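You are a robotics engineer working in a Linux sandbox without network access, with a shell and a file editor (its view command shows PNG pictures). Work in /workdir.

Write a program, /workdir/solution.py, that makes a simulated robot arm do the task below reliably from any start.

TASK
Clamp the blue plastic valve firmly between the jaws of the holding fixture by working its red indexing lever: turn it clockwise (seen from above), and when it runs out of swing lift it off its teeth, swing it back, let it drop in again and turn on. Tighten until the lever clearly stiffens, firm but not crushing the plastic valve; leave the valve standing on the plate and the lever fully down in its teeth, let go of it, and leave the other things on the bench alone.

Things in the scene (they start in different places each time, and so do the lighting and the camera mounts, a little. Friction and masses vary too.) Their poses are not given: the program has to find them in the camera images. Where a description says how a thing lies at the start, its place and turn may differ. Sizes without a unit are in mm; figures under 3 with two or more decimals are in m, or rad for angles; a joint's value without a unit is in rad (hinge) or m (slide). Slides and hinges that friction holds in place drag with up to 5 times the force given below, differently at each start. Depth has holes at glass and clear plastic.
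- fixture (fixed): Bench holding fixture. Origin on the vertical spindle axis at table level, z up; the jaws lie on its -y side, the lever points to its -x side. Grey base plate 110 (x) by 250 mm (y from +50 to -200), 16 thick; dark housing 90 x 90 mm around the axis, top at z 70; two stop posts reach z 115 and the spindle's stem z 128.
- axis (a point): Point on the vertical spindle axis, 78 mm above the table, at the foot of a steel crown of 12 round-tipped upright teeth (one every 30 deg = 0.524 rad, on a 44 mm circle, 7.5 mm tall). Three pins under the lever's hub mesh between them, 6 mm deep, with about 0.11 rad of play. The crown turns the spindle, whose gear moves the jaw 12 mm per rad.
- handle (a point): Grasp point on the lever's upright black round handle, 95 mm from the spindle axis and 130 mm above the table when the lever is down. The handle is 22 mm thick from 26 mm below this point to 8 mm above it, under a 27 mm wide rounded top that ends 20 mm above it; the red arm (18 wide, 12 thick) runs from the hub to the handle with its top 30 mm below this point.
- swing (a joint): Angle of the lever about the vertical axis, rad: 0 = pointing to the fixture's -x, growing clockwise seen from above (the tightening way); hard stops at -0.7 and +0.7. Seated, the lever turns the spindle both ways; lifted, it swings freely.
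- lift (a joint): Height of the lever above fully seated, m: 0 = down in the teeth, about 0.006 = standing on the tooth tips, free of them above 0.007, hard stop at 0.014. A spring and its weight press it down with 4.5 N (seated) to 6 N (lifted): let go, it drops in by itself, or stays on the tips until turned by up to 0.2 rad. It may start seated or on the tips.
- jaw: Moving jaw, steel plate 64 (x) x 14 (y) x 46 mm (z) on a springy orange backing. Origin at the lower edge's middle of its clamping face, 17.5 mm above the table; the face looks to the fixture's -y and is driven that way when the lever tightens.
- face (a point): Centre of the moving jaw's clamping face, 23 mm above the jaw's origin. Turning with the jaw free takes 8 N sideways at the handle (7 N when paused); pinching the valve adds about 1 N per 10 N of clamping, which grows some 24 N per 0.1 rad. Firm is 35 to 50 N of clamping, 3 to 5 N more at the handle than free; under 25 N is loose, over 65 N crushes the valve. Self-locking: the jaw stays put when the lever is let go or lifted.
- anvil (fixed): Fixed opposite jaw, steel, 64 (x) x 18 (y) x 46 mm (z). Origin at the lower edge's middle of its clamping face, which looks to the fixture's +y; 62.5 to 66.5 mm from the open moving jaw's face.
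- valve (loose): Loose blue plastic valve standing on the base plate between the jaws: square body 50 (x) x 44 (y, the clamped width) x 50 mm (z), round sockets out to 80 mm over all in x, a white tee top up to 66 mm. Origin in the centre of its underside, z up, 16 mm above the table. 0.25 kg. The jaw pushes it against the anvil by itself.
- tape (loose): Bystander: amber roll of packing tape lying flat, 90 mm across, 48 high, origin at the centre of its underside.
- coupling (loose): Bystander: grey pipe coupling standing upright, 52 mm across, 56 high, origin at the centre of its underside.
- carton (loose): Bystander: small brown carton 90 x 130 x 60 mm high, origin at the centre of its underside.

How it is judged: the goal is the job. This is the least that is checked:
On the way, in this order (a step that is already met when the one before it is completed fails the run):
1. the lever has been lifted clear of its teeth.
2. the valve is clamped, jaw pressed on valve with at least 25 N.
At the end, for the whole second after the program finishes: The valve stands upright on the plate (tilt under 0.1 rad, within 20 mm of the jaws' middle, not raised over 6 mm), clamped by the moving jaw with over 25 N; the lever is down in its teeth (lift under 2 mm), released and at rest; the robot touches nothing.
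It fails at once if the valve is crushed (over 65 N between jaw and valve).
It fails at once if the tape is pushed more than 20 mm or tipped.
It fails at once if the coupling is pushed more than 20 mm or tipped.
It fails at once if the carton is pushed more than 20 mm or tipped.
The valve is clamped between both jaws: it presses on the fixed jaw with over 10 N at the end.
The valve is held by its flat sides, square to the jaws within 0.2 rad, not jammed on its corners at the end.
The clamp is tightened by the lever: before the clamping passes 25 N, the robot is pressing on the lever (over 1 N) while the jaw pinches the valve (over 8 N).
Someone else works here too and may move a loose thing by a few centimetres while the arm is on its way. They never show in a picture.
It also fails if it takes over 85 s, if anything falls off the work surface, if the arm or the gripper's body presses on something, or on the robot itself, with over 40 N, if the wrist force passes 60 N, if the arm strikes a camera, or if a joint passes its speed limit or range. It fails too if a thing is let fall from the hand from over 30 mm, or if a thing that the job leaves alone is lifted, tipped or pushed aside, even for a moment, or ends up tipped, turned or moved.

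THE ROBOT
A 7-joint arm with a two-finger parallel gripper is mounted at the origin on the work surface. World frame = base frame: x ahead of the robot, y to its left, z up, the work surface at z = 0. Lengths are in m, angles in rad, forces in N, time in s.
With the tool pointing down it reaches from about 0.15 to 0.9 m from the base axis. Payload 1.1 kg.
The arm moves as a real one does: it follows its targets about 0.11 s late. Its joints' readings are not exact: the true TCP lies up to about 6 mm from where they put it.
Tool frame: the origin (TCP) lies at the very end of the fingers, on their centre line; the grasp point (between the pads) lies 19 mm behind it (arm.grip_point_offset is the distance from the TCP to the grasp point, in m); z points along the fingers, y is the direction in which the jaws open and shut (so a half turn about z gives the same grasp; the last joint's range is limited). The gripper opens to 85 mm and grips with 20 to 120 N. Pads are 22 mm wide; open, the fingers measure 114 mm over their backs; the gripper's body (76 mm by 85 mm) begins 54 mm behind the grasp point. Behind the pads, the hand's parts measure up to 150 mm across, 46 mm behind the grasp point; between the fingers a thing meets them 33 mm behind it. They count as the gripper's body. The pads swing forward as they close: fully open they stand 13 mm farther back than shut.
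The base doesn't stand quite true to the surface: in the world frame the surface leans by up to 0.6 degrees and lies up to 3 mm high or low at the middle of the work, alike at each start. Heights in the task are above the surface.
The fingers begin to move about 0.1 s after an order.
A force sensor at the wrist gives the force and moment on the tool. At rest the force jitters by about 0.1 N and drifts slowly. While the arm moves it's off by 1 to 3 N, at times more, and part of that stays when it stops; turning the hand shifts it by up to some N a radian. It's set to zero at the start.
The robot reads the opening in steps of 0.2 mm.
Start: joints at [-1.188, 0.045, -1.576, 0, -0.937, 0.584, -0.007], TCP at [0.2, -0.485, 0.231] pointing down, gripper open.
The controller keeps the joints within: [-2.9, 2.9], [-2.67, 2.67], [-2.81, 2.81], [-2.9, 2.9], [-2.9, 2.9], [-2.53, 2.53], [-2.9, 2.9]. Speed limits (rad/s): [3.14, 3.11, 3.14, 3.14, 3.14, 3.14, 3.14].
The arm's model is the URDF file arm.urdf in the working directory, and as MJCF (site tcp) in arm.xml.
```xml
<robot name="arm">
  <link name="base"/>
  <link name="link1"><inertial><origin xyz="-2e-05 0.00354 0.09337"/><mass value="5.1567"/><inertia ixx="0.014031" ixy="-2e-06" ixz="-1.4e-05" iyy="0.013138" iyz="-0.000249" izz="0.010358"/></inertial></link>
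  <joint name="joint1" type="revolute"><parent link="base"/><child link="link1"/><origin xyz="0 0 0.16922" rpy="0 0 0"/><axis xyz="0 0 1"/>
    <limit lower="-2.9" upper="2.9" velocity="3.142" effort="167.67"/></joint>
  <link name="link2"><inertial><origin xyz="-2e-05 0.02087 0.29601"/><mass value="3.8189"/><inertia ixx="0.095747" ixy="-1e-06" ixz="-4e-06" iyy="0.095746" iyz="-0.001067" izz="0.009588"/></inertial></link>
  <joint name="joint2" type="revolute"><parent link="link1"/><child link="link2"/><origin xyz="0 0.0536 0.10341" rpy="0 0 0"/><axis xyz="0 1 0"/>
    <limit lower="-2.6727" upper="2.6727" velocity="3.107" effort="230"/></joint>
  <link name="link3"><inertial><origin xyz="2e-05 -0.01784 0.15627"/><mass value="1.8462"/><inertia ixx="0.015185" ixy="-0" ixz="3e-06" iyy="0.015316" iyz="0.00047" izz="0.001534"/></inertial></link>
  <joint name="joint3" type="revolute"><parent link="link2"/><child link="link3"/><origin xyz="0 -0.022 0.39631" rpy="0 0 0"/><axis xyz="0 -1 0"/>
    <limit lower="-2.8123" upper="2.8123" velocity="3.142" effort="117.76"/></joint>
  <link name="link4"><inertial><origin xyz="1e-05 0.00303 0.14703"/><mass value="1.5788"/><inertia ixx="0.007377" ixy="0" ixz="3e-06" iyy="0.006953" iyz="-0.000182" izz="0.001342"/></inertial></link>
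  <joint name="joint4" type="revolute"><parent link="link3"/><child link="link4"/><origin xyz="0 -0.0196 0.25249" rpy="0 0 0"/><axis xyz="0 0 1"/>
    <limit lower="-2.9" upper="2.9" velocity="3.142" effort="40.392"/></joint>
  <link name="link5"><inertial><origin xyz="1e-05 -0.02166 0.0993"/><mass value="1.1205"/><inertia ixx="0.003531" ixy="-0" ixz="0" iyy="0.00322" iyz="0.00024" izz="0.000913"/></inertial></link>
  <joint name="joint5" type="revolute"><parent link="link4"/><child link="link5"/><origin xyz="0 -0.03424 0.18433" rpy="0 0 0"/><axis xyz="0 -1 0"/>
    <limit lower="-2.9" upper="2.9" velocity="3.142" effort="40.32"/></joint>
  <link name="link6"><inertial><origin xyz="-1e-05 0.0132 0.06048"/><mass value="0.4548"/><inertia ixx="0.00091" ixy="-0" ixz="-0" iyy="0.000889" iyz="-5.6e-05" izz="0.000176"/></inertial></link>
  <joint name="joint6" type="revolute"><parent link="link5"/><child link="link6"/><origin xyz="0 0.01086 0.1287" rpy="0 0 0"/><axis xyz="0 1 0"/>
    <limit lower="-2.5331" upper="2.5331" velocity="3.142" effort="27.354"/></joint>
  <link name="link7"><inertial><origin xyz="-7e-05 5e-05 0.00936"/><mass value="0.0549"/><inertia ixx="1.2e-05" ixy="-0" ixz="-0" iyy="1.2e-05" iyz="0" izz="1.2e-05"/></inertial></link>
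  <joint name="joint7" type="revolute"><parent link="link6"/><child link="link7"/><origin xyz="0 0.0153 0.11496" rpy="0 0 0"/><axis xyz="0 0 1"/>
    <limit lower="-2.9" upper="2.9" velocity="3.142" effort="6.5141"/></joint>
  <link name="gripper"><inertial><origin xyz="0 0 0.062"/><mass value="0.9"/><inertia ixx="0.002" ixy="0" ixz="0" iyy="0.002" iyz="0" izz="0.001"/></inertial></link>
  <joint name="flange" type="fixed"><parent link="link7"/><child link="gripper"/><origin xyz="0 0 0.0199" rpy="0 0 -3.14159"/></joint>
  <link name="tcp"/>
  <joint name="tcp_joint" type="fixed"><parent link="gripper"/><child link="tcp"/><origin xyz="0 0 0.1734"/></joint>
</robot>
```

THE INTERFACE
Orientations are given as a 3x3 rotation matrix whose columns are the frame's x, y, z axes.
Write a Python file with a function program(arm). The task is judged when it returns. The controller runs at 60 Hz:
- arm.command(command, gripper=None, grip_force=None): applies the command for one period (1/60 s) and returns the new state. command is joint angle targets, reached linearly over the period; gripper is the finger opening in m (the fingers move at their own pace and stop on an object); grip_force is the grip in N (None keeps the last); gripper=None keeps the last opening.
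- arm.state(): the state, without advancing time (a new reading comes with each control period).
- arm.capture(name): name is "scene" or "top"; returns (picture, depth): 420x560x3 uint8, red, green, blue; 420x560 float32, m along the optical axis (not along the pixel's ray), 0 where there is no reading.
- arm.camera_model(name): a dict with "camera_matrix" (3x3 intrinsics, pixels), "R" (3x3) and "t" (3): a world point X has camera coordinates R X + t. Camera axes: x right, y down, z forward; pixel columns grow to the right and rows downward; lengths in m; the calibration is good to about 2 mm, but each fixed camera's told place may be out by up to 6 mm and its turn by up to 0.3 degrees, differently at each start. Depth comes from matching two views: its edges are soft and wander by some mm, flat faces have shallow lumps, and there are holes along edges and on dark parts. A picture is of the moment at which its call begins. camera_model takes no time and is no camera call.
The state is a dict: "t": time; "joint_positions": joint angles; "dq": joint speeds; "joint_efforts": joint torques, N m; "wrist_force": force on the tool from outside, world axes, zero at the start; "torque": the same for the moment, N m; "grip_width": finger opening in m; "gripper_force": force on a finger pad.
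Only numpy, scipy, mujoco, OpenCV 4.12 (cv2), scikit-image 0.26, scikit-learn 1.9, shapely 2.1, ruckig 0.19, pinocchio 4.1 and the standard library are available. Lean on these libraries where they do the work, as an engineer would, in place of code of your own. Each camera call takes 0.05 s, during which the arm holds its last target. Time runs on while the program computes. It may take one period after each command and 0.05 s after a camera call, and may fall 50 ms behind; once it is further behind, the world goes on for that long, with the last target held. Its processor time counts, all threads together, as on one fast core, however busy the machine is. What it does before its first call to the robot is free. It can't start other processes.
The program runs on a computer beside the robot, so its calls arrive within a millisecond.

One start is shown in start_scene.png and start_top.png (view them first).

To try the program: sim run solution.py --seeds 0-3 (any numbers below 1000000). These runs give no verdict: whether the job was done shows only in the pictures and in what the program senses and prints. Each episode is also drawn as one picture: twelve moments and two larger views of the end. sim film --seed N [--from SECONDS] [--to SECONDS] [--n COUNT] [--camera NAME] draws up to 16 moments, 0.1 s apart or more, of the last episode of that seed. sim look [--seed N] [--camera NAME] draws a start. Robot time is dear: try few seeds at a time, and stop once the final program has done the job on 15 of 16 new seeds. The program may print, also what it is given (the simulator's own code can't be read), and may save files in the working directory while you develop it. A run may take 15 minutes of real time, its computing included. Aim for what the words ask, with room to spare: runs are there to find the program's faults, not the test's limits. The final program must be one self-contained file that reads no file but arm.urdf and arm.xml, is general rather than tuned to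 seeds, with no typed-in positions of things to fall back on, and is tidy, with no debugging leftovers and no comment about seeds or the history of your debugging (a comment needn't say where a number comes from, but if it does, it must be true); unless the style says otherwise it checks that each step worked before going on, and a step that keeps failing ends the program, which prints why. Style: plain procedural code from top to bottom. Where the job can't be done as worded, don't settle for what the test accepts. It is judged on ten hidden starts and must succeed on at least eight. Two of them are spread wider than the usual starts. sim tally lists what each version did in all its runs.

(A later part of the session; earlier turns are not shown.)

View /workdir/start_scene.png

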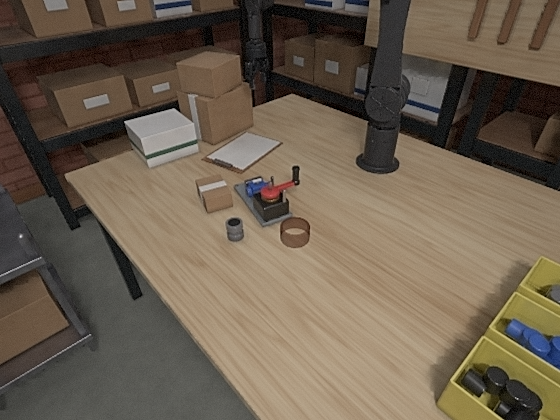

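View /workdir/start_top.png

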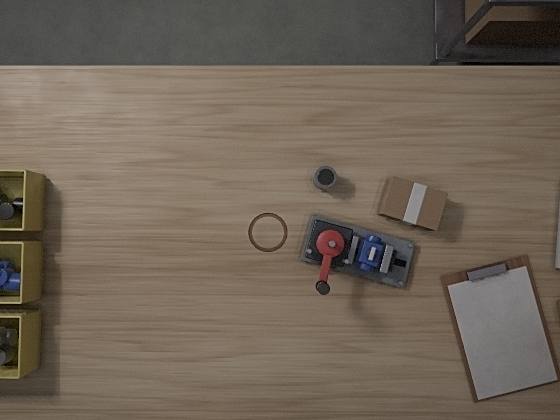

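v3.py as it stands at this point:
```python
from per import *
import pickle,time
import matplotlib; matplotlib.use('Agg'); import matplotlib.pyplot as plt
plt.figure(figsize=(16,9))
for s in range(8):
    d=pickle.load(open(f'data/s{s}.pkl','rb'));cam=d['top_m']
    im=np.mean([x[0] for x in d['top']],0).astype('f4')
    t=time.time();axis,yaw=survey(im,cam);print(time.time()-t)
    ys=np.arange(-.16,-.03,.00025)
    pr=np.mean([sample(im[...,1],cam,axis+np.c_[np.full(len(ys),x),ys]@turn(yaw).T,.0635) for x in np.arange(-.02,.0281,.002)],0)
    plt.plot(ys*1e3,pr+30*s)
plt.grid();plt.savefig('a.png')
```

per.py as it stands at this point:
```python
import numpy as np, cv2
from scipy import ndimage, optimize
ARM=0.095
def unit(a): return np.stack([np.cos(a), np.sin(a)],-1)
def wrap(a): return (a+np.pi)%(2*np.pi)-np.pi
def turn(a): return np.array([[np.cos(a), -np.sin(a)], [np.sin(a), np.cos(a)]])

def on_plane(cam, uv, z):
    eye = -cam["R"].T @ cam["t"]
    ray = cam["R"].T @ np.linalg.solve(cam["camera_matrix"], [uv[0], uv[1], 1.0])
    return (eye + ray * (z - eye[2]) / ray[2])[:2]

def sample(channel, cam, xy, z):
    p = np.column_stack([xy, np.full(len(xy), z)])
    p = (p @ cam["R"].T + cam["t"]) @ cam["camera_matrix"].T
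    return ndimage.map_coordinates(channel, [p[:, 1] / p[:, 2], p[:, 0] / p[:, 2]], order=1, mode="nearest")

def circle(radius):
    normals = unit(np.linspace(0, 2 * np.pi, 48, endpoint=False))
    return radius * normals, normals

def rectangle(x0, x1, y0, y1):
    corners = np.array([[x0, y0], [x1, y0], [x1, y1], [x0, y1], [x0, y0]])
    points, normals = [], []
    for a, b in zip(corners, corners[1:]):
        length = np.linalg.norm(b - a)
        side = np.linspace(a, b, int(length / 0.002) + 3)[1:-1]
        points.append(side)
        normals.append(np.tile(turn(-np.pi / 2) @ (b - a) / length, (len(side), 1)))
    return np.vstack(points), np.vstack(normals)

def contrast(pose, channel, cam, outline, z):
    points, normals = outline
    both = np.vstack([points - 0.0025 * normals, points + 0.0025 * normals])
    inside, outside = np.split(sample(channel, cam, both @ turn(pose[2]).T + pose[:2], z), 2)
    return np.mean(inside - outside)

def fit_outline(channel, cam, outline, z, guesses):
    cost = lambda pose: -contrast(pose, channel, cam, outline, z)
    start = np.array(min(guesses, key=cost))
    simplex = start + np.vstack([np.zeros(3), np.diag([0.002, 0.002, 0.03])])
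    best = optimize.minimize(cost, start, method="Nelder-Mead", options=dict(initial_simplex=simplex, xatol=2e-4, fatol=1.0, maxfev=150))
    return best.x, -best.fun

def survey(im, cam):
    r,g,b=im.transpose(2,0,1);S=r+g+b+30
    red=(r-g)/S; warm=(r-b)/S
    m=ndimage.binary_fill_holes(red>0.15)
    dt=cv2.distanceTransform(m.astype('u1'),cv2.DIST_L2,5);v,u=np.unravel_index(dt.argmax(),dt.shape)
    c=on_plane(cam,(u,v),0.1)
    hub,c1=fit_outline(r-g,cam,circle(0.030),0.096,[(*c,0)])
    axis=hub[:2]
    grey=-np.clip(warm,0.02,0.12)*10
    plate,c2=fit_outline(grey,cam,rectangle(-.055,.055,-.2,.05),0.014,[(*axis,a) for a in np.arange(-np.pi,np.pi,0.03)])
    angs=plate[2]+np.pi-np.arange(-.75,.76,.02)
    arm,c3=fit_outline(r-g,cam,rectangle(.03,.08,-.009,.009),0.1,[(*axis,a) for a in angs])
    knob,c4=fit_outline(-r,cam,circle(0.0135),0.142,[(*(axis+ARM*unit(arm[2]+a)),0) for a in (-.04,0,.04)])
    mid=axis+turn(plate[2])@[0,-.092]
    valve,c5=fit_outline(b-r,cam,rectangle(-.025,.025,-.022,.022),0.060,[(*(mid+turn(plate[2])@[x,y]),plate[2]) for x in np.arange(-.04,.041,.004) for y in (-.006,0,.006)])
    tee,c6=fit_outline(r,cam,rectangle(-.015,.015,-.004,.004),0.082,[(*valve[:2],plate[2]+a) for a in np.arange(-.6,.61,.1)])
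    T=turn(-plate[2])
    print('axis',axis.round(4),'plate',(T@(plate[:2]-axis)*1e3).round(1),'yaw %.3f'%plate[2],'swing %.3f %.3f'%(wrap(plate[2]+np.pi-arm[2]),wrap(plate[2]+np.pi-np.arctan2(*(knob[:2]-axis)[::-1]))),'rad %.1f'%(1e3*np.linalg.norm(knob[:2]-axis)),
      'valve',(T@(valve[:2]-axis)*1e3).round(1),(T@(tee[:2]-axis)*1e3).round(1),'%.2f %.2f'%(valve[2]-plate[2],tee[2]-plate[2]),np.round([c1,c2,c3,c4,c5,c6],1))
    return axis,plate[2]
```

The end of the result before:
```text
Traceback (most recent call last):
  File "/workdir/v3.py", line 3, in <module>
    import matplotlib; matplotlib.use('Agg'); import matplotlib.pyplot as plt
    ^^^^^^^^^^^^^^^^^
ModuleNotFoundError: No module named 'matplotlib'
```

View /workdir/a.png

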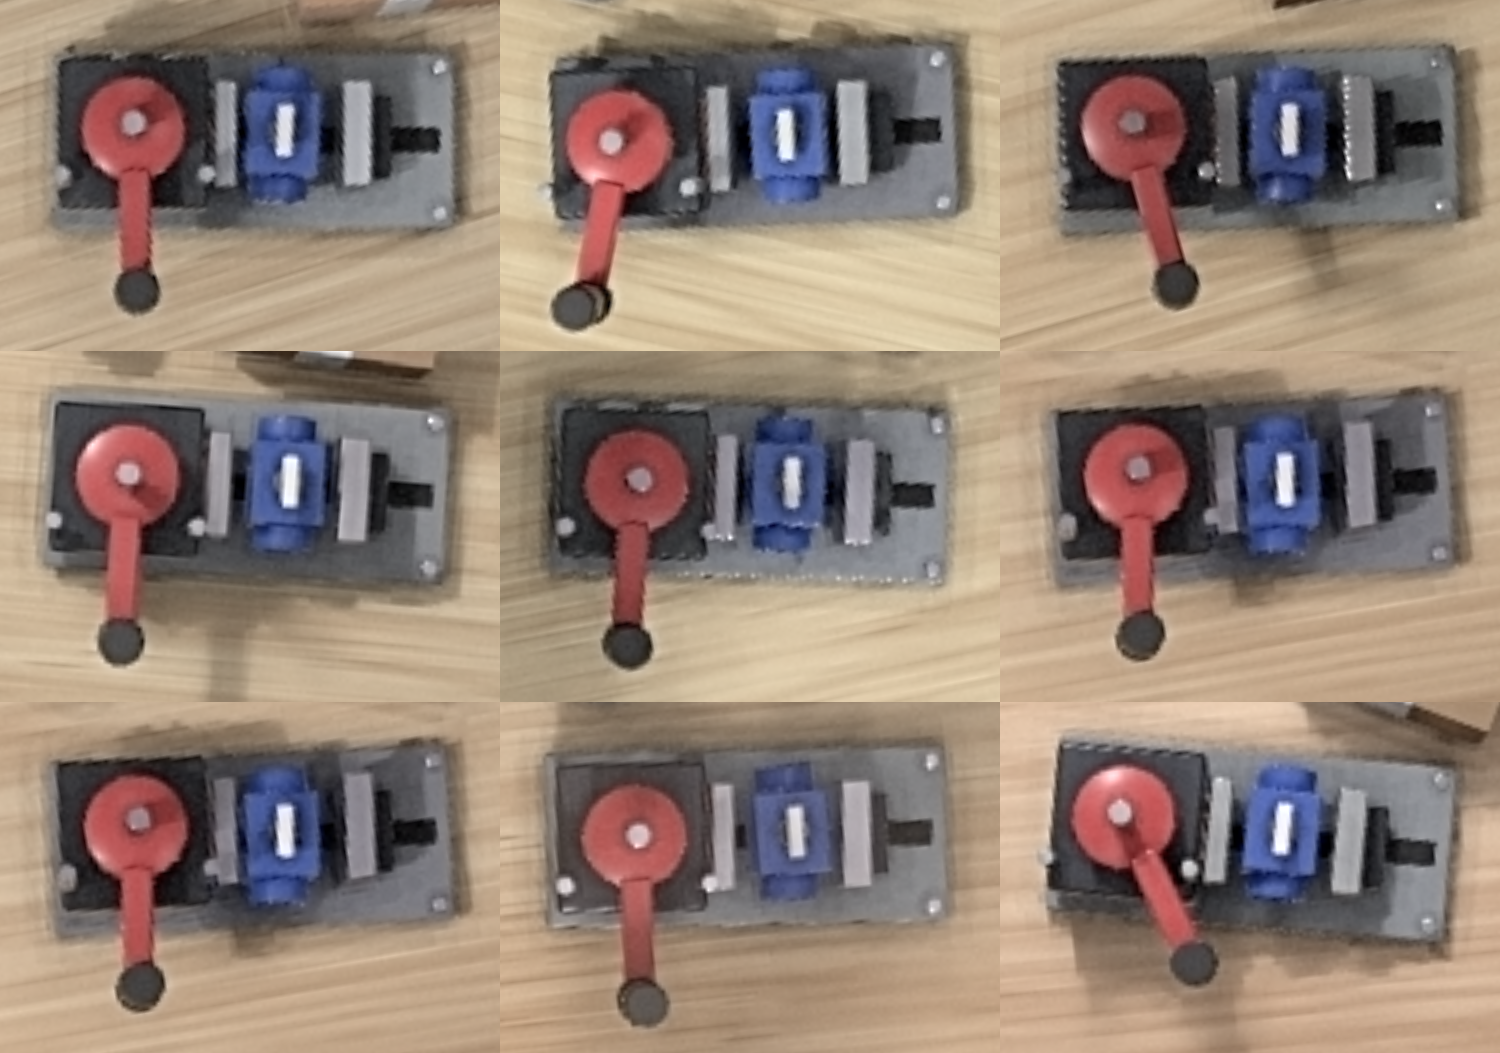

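```bash
cd /workdir; cat > plot.py <<'E'
import numpy as np,cv2
C=[(200,0,0),(0,140,0),(0,0,220),(0,150,200),(180,0,180),(120,120,0),(0,0,0),(100,100,255)]
def panel(curves,title='',w=1500,h=260,ylim=None):
    im=np.full((h,w,3),255,'u1')
    X=np.concatenate([c[0] for c in curves]);Y=np.concatenate([c[1] for c in curves])
    x0,x1=X.min(),X.max();y0,y1=ylim or (Y.min(),Y.max()+1e-9)
    fx=lambda x:50+(x-x0)/(x1-x0)*(w-60);fy=lambda y:h-20-(y-y0)/(y1-y0)*(h-30)
    def ticks(a,b,n):
        s=10**np.floor(np.log10((b-a)/n));s*=min(k for k in (1,2,5,10) if k*s>=(b-a)/n)
        return np.arange(np.ceil(a/s)*s,b,s)
    for x in ticks(x0,x1,w//50): cv2.line(im,(int(fx(x)),0),(int(fx(x)),h-20),(225,)*3);cv2.putText(im,'%.4g'%round(x,6),(int(fx(x))-10,h-5),0,.4,(0,0,0))
    for y in ticks(y0,y1,h//22): cv2.line(im,(50,int(fy(y))),(w,int(fy(y))),(225,)*3);cv2.putText(im,'%.4g'%round(y,6),(2,int(fy(y))+4),0,.4,(0,0,0))
    for i,(x,y) in enumerate(curves): cv2.polylines(im,[np.c_[fx(x),fy(y)].astype('i4')],False,C[i%8],1,cv2.LINE_AA)
    cv2.putText(im,title,(60,15),0,.5,(0,0,0));return im
E
cat > v3.py <<'E'
from per import *
from plot import *
import pickle,time
cs=[]
for s in range(8):
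    d=pickle.load(open(f'data/s{s}.pkl','rb'));cam=d['top_m']
    im=np.mean([x[0] for x in d['top']],0).astype('f4')
    t=time.time();axis,yaw=survey(im,cam);print(time.time()-t)
    ys=np.arange(-.16,-.03,.00025)
    pr=np.mean([sample(im[...,1],cam,axis+np.c_[np.full(len(ys),x),ys]@turn(yaw).T,.0635) for x in np.arange(-.02,.0281,.002)],0)
    cs.append((ys*1e3,pr+50*s))
cv2.imwrite('a.png',panel(cs,h=900))
E
python v3.py
```

View /workdir/a.png

```text
axis [0.6348 0.0338] plate [ 0.5 -2.3] yaw -0.296 swing -0.018 -0.017 rad 94.7 valve [  1.7 -90.4] [  0.2 -89.7] -0.07 -0.06 [ 25.5   0.4  21.6  78.1  13.8 110.1]
0.059387922286987305
axis [0.4964 0.2596] plate [-0.  -0.5] yaw 0.268 swing 0.222 0.230 rad 95.0 valve [  0.1 -97.5] [  0.3 -97.1] 0.03 0.00 [ 29.8   0.4  24.4  71.3  17.1 115.3]
0.05940890312194824
axis [0.6592 0.0474] plate [ 1.5 -1.9] yaw -0.259 swing -0.242 -0.236 rad 95.8 valve [  0.9 -92.1] [ -1.4 -91.8] -0.05 -0.02 [ 22.    0.4  19.2  82.   12.9 114.4]
0.05728483200073242
axis [0.6092 0.0403] plate [-0.1 -2.8] yaw 0.054 swing -0.007 0.010 rad 94.9 valve [  3.1 -97.6] [  1.6 -96.6] -0.06 -0.01 [ 25.7   0.4  21.6  80.5  13.7 116.6]
0.059351205825805664
axis [ 0.5718 -0.0159] plate [ 0.2 -1.7] yaw -0.255 swing 0.031 0.054 rad 93.2 valve [-11.7 -93.5] [ -6.3 -93.1] -0.01 0.06 [21.9  0.4 17.2 83.3 11.1 55.2]
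0.06018257141113281
axis [ 0.6901 -0.0053] plate [ 2.8 -1.2] yaw -0.149 swing 0.022 0.023 rad 96.2 valve [-16.6 -89.6] [ -2.4 -88.5] -0.03 -0.03 [ 26.2   0.4  22.6  75.1  13.6 122.1]
0.05765533447265625
axis [ 0.5388 -0.0081] plate [-0.1 -2.5] yaw -0.070 swing -0.001 0.011 rad 93.3 valve [  1.3 -97.5] [  1.1 -96.5] 0.03 0.06 [21.9  0.4 13.7 47.1  9.  96.8]
0.05712080001831055
axis [0.6187 0.1308] plate [ 0.9 -3.4] yaw -0.163 swing -0.527 -0.543 rad 95.7 valve [  4.3 -93.5] [  2.7 -93.2] -0.02 -0.01 [ 28.1   0.4  27.   46.1  18.4 120.9]
0.06085205078125
```

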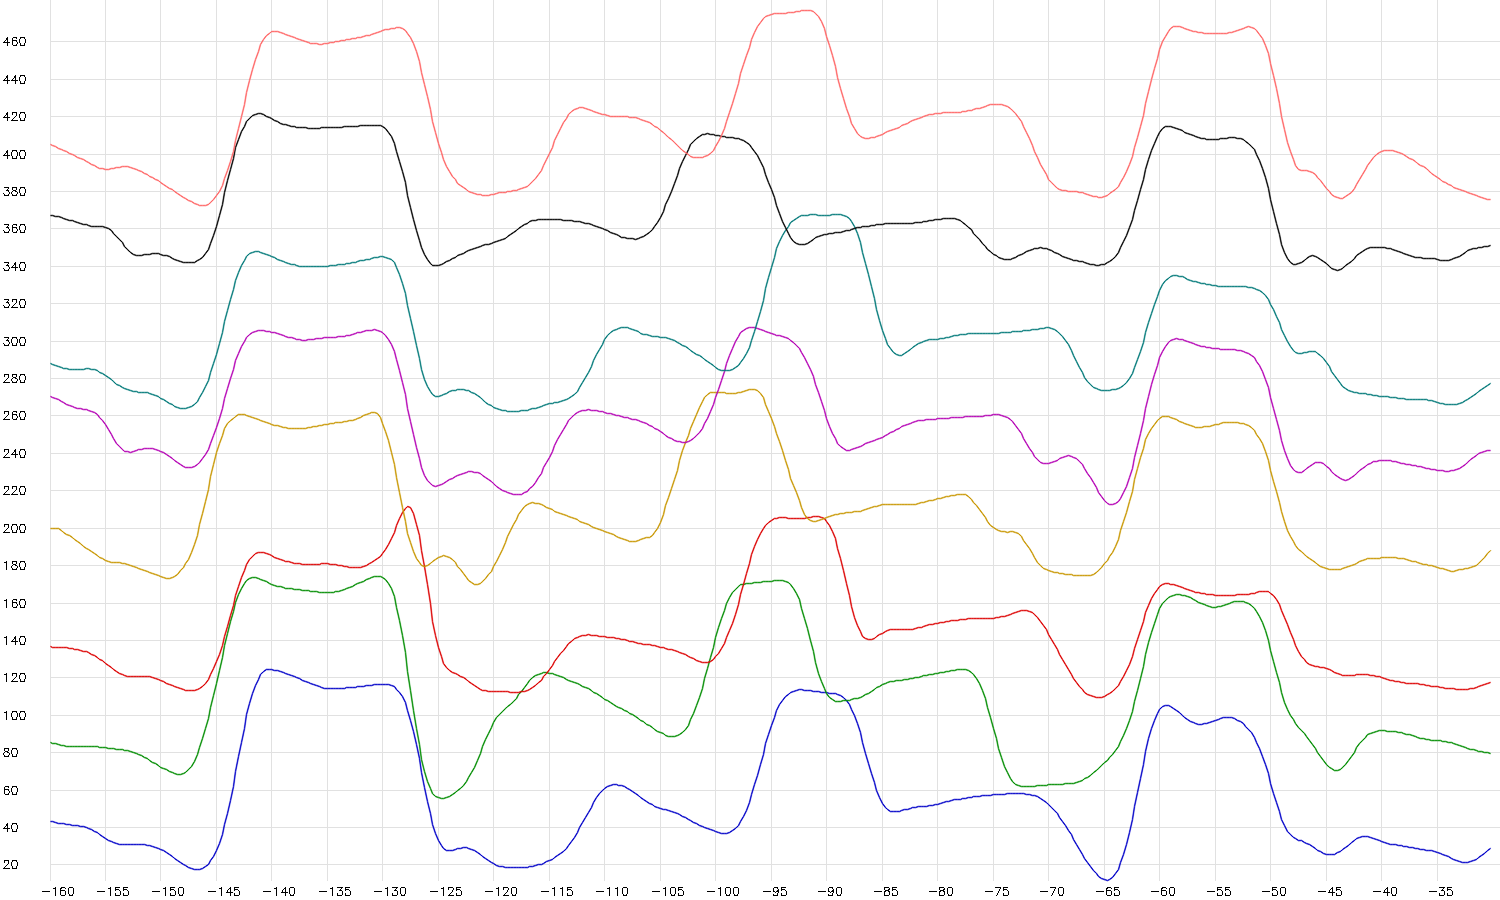

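```bash
cd /workdir; mkdir -p logs; cat per.py > exp1.py; sed -i 's/    return axis,plate\[2\]/    return axis,plate[2],wrap(plate[2]+np.pi-np.arctan2(*(knob[:2]-axis)[::-1]))/' exp1.py; cat >> exp1.py <<'E'

import mujoco, pickle
from scipy.spatial.transform import Rotation
M=mujoco.MjModel.from_xml_path("arm.xml");D=mujoco.MjData(M)
def fk(q):
    D.qpos[:]=q;mujoco.mj_kinematics(M,D);mujoco.mj_comPos(M,D)
    return D.site_xpos[0].copy(),D.site_xmat[0].reshape(3,3).copy()
def ik(q,pose):
    c,s=np.cos(pose[3]),np.sin(pose[3]);Rg=np.array([[c,s,0],[s,-c,0],[0,0,-1]])
    q=q.copy();J=np.zeros((6,7));use=[0,1,2,4,5,6]
    for i in range(3):
        p,R=fk(q);mujoco.mj_jacSite(M,D,J[:3],J[3:],0)
        e=np.r_[pose[:3]-p,Rotation.from_matrix(Rg@R.T).as_rotvec()]
        q[use]+=np.linalg.solve(J[:,use],e)
    return q
def program(arm):
    im=np.mean([arm.capture('top')[0] for i in range(3)],0).astype('f4');cam=arm.camera_model('top')
    axis,yaw,s0=survey(im,cam)
    st=arm.state();q=st['joint_positions'].copy();p,R=fk(q);print(R.round(3))
    pose=np.r_[p,np.arctan2(R[1,0],R[0,0])];L=[];tag='';sw=0
    def step(ps,g=None):
        nonlocal q,pose,st
        pose=np.array(ps);q=ik(q,pose);st=arm.command(q,g,20)
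        p,R=fk(st['joint_positions'])
        L.append(dict(st,p=p,R=R,cmd=pose,tag=tag,axis=axis.copy(),yaw=yaw))
    def wait(T,g=None):
        F=[]
        for i in range(int(T*60)): step(pose,g);F.append(st['wrist_force'])
        return np.mean(F[len(F)//2:],0)
    def mj(T):
        u=np.arange(1,int(T*60)+1)/int(T*60);return u**3*(10-15*u+6*u*u)
    def go(ps,T,g=None):
        a=pose.copy()
        for u in mj(T): step(a+u*(np.array(ps)-a),g)
    def at(s,z,t=0,r=0,rot=0):
        a=yaw+np.pi-s
        return np.r_[axis+(ARM+r)*unit(a)+t*unit(a-np.pi/2),z,a-np.pi+rot+off]
    off=np.pi*np.round((pose[3]+0.8-yaw)/np.pi)
    def probe(d,lim=2):
        f0=wait(.4);a=pose.copy()
        for i in range(200):
            step(a+np.r_[d,0,0]*i*0.012/60)
            if -(st['wrist_force']-f0)[:2]@d>lim:break
        p=L[-1]['p'][:2];go(a,.6);return p
    try:
        tag='go';go(at(s0,.2,rot=np.pi/2),3,0.06);print(q)
        go(at(s0,.122,rot=np.pi/2),1.2)
        tag='probe';d=unit(yaw+np.pi-s0)
        a=(probe(d)-axis)@d-ARM;b=(probe(-d)-axis)@d-ARM;print('probe',a,b,st['grip_width'])
        axis=axis+d*(a+b)/2
        tag='rot';go(at(s0,.18,rot=np.pi/2),.8);go(at(s0,.18),1.5);go(at(s0,.117),1.);wait(.6,0.036)
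        def arc(s1,s2,z,t,v):
            n=int(abs(s2-s1)/v*60)
            for u in np.arange(1,n+1)/n: step(at(s1+(s2-s1)*u,z,t))
        tag='push1';go(at(s0,.117,.0045),.4);arc(s0,.45,.117,.0045,.25);wait(.6);go(at(.45,.117),.4);wait(.6)
        tag='grip';go(at(.43,.117),.4);wait(.8,0.0);print(st['grip_width'])
        tag='lift';go(at(.43,.127),1);wait(.4)
        tag='back';arc(.43,-.62,.127,0,.4);wait(.4)
        tag='down';go(at(-.62,.117),1);wait(.4);wait(.6,.036)
        tag='push2';go(at(-.62,.117,.0045),.4)
        s=-.62
        for k in range(11):
            arc(s,s+.1,.117,.0045,.2);s+=.1
            f=wait(.5);go(at(s,.117),.3);f0=wait(.5);go(at(s,.117,.0045),.3)
            F=-(f-f0)[:2]@unit(yaw+np.pi/2-s);print('%.2f %.2f'%(s,F),f0.round(2))
            if k==2:base=F
            if k>2 and F>base+2.5:break
        go(at(s,.117),.3);wait(.5,.06);go(at(s,.2),1)
    finally:
        pickle.dump(L,open('logs/e%d.pkl'%int(axis[0]*100),'wb'))
E
sim run exp1.py --seeds 0,7; ls logs pics
```

```text
seed 0: stopped at 0.24 s: joint 6 passed its speed limit (0.24 s, 0.06 s of it while the program computed)
  peaks (forces smoothed over 0.04 s; joint_speed as a share of its limit): {'wrist_N': 2.87, 'joint_speed': 1.32}
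  printed:
    axis [0.6348 0.0338] plate [ 0.5 -2.3] yaw -0.296 swing -0.018 -0.017 rad 94.7 valve [  1.7 -90.4] [  0.2 -89.7] -0.07 -0.06 [ 25.5   0.4  21.6  78.1  13.8 110.1]
    [[ 0.381 -0.925 -0.   ]
     [-0.925 -0.381  0.001]
     [-0.001 -0.    -1.   ]]
seed 7: stopped at 0.24 s: joint 6 passed its speed limit (0.24 s, 0.06 s of it while the program computed)
  peaks (forces smoothed over 0.04 s; joint_speed as a share of its limit): {'wrist_N': 2.87, 'joint_speed': 1.32}
  printed:
    axis [0.6187 0.1308] plate [ 0.9 -3.4] yaw -0.163 swing -0.527 -0.543 rad 95.7 valve [  4.3 -93.5] [  2.7 -93.2] -0.02 -0.01 [ 28.1   0.4  27.   46.1  18.4 120.9]
    [[ 0.381 -0.925 -0.   ]
     [-0.925 -0.381  0.001]
     [-0.001 -0.    -1.   ]]
2 run
logs:
e61.pkl
e63.pkl

pics:
```

```bash
cd /workdir; python - <<'E'
s=open('exp1.py').read()
s=s.replace("q[use]+=np.linalg.solve(J[:,use],e)","q+=J.T@np.linalg.solve(J@J.T+1e-6*np.eye(6),e)")
open('exp1.py','w').write(s)
E
python - <<'E'
from exp1 import *
q0=np.array([-1.188, 0.045, -1.576, 0, -0.937, 0.584, -0.007]);p,R=fk(q0);a=np.r_[p,np.arctan2(R[1,0],R[0,0])]
for g in ([.54,.05,.12,0],[.33,.25,.12,.5],[.7,-.1,.12,-1],[.54,.05,.12,1.5]):
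    q=q0
    for u in np.linspace(0,1,200): q=ik(q,a+u*(np.array(g)-a))
    print(q.round(2),fk(q)[0].round(4),D.xpos[3].round(2),D.xpos[5].round(2))
E
sim run exp1.py --seeds 0,7; ls logs pics
```

```text
[ 0.09  0.17 -1.68  0.   -0.84  0.46  0.09] [0.54 0.05 0.12] [0.06 0.04 0.66] [0.49 0.02 0.54]
[ 0.64 -0.14 -1.98  0.   -0.92  0.38  0.14] [0.33 0.25 0.12] [-0.06 -0.01  0.67] [0.31 0.2  0.55]
[-0.15  0.53 -1.23  0.   -0.74  0.64  0.85] [ 0.7  -0.1   0.12] [0.2  0.   0.61] [ 0.62 -0.11  0.53]
[ 0.09  0.17 -1.68  0.   -0.84  0.46 -1.41] [0.54 0.05 0.12] [0.06 0.04 0.66] [0.49 0.02 0.54]
seed 0: ran (51.52 s, 0.13 s of it while the program computed)
  peaks (forces smoothed over 0.04 s; joint_speed as a share of its limit): {'wrist_N': 11.46, 'joint_speed': 0.59}
  printed:
    axis [0.6348 0.0338] plate [ 0.5 -2.3] yaw -0.296 swing -0.018 -0.017 rad 94.7 valve [  1.7 -90.4] [  0.2 -89.7] -0.07 -0.06 [ 25.5   0.4  21.6  78.1  13.8 110.1]
    [[ 0.381 -0.925 -0.   ]
     [-0.925 -0.381  0.001]
     [-0.001 -0.    -1.   ]]
    [ 1.02558441e-01  1.12220618e-01 -1.57130480e+00  5.33331086e-18
     -8.98174521e-01  5.59892717e-01 -1.18984647e+00]
    probe 0.021147220755276905 -0.012831646095303822 0.059975999999999995
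    0.024696
    -0.52 9.02 [-0.65 -0.25  0.01]
    -0.42 9.17 [-0.57 -0.43 -0.16]
    -0.32 8.82 [-0.41 -0.2   0.17]
    -0.22 8.40 [-0.21  0.02  0.18]
    -0.12 8.64 [-0.74 -0.29 -0.01]
    -0.02 7.46 [-0.03 -0.68  0.04]
    0.08 7.50 [-0.73 -0.89  1.12]
    0.18 4.30 [-4.89 -2.3   2.25]
    0.28 5.40 [-1.83 -2.58  0.3 ]
    0.38 4.50 [-2.64 -3.64 -0.48]
    0.48 3.87 [-2.93 -4.41 -1.27]
seed 7: ran (53.68 s, 0.13 s of it while the program computed)
  peaks (forces smoothed over 0.04 s; joint_speed as a share of its limit): {'wrist_N': 16.88, 'joint_speed': 0.59}
  printed:
    axis [0.6187 0.1308] plate [ 0.9 -3.4] yaw -0.163 swing -0.527 -0.543 rad 95.7 valve [  4.3 -93.5] [  2.7 -93.2] -0.02 -0.01 [ 28.1   0.4  27.   46.1  18.4 120.9]
    [[ 0.381 -0.925 -0.   ]
     [-0.925 -0.381  0.001]
     [-0.001 -0.    -1.   ]]
    [ 1.71052217e-01  9.41550536e-02 -1.59011414e+00  1.34998598e-17
     -9.03526619e-01  5.53796837e-01 -1.77962218e+00]
    probe 0.01806198768726787 -0.016047511016369448 0.059975999999999995
    0.024696
    -0.52 8.75 [ 0.31 -0.19 -0.25]
    -0.42 8.80 [-0.69 -1.03 -0.59]
    -0.32 9.01 [-0.7  -0.81 -0.39]
    -0.22 8.29 [-0.19 -0.27  0.1 ]
    -0.12 8.76 [-0.42 -0.19 -0.18]
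    -0.02 7.44 [-0.31 -0.57 -0.48]
    0.08 7.53 [-0.58 -0.9   0.79]
    0.18 4.21 [-5.32 -3.61  2.38]
    0.28 4.70 [-2.65 -6.48  1.55]
    0.38 4.53 [-2.39 -9.48  1.41]
    0.48 3.99 [ -3.14 -12.76   2.22]
seed 0 drawn, picture: /workdir/pics/film_12_0.png
seed 7 drawn, picture: /workdir/pics/film_12_7.png
2 run
logs:
e61.pkl
e63.pkl

pics:
film_12_0.png
film_12_7.png
```

```bash
cd /workdir; cat > pl.py <<'E'
import sys,pickle
from plot import *
from per import unit,wrap
L=pickle.load(open(sys.argv[1],'rb'));t0,t1=map(float,sys.argv[2:4]);L=[l for l in L if t0<l['t']<t1]
g=lambda k:np.array([l[k] for l in L]);t=g('t');p=g('p');ax=g('axis');yaw=g('yaw');F=g('wrist_force');T=g('torque');c=g('cmd')
a=np.arctan2(*(p[:,:2]-ax).T[::-1]);s=wrap(yaw+np.pi-a);sc=wrap(yaw+np.pi-np.arctan2(*(c[:,:2]-ax).T[::-1]))
er=unit(a);et=unit(a-np.pi/2);d=lambda A,e:(A[:,:2]*e).sum(1)
cv2.imwrite('a.png',np.vstack([panel([(t,s),(t,sc)],'swing',h=200),panel([(t,-d(F,et)),(t,d(F,er)),(t,F[:,2])],'Ft(b) Fr(g) Fz(r)',h=450),panel([(t,d(T,er)),(t,d(T,et)),(t,T[:,2])],'Mr Mt Mz',h=350),panel([(t,g('grip_width')*1e3),(t,p[:,2]*1e3-90),(t,g('gripper_force'))],'w z-90 gf',h=250,ylim=(0,45))]))
E
python pl.py logs/e63.pkl 4 60
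```

View /workdir/a.png

View /workdir/pics/film_12_0.png

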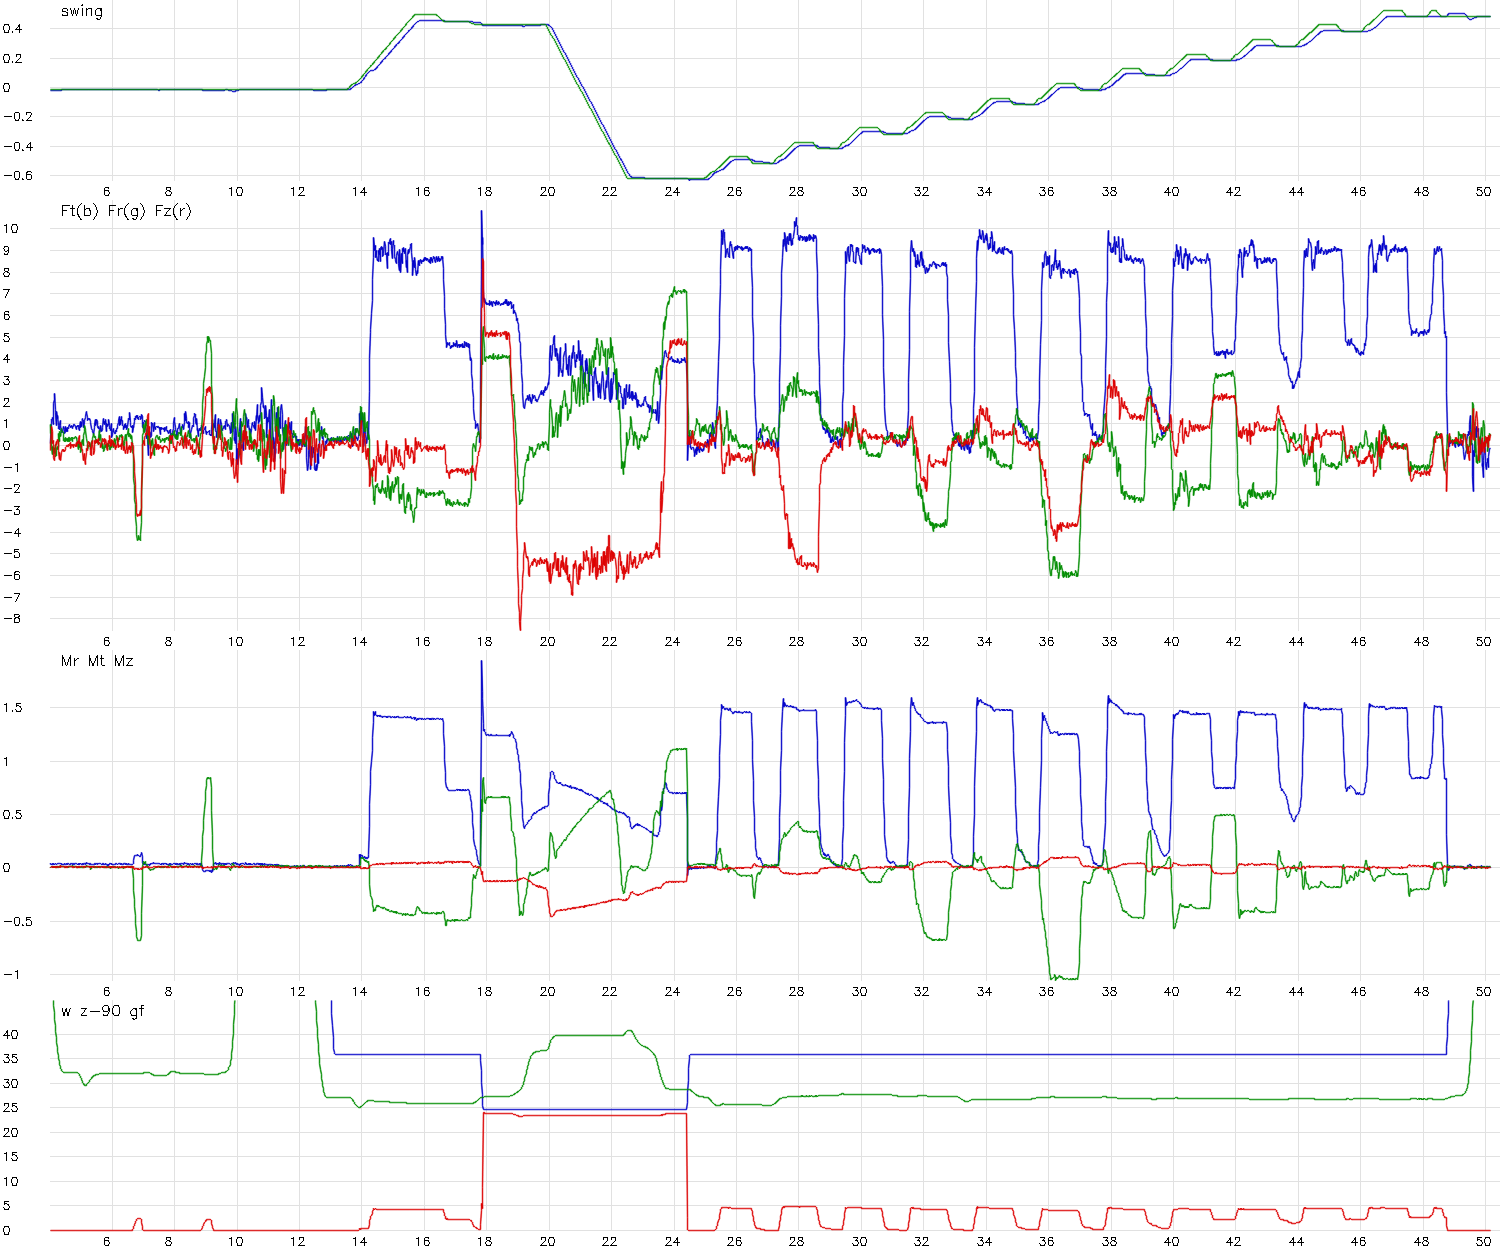

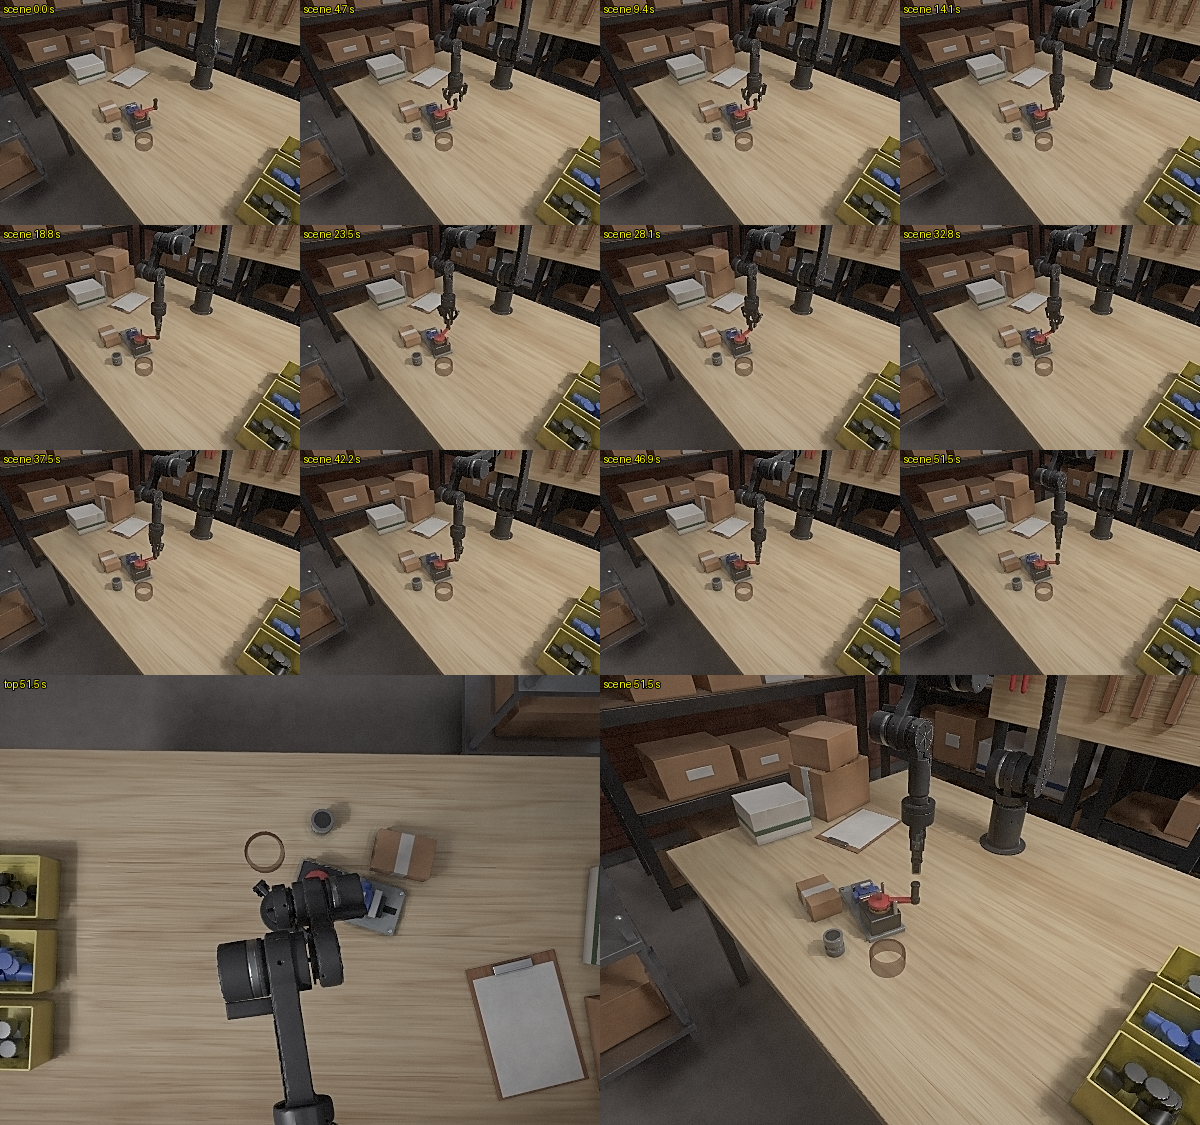

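```bash
cd /workdir; cat > an.py <<'E'
import sys,pickle
from plot import *
from per import unit,wrap
P=[]
for f in ('logs/e63.pkl','logs/e61.pkl'):
    L=pickle.load(open(f,'rb'));L=[l for l in L if l['t']>12]
    g=lambda k:np.array([l[k] for l in L]);t=g('t');p=g('p');ax=g('axis');yaw=g('yaw');R=g('R');w=g('grip_width')
    F=g('wrist_force');T=g('torque');z=(t>13.2)&(t<13.6);F=F-F[z].mean(0);T=T-T[z].mean(0)
    Fl=np.einsum('nji,nj->ni',R,F);Tl=np.einsum('nji,nj->ni',R,T)
    m=(abs(Fl[:,1])>6)&(w>.03)
    sg=-np.sign(np.median(Fl[m,1]))*-1
    cy=sg*w/2
    A=np.c_[Fl[m,1],Fl[m,2],np.ones(m.sum())];print('Mx~Fy,Fz',np.linalg.lstsq(A,Tl[m,0],rcond=None)[0],cy[m][0])
    h=.17
    Fy=-(Tl[:,0]-cy*Fl[:,2]*(w>.03))/h;Fx=Tl[:,1]/h
    cx=(Tl[:,2]+cy*Fx)/Fy
    Fw=np.einsum('nij,nj->ni',R,np.c_[Fx,Fy,Fl[:,2]])
    S=p-R[:,:,2]*.022
    r=S[:,:2]-ax
    tau=(-Tl[:,2]+r[:,0]*Fw[:,1]-r[:,1]*Fw[:,0])/.095
    H=S+R[:,:,0]*cx[:,None]+R[:,:,1]*(cy-sg*.0135)[:,None]
    d=H[:,:2]-ax;s=wrap(yaw+np.pi-np.arctan2(d[:,1],d[:,0]))
    P+=[panel([(t,tau),(t,abs(Fy))],'tau',h=400,ylim=(-2,11)),panel([(s[m],np.linalg.norm(d[m],axis=1)*1e3),(s[m],95+cx[m]*1e3)],'radius',h=220)]
cv2.imwrite('a.png',np.vstack(P))
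E
python an.py
```

View /workdir/a.png

```text
Mx~Fy,Fz [-0.12197481  0.02041438 -0.40106526] 0.017976
Mx~Fy,Fz [-0.16551406  0.01855487 -0.00727444] 0.017976
```

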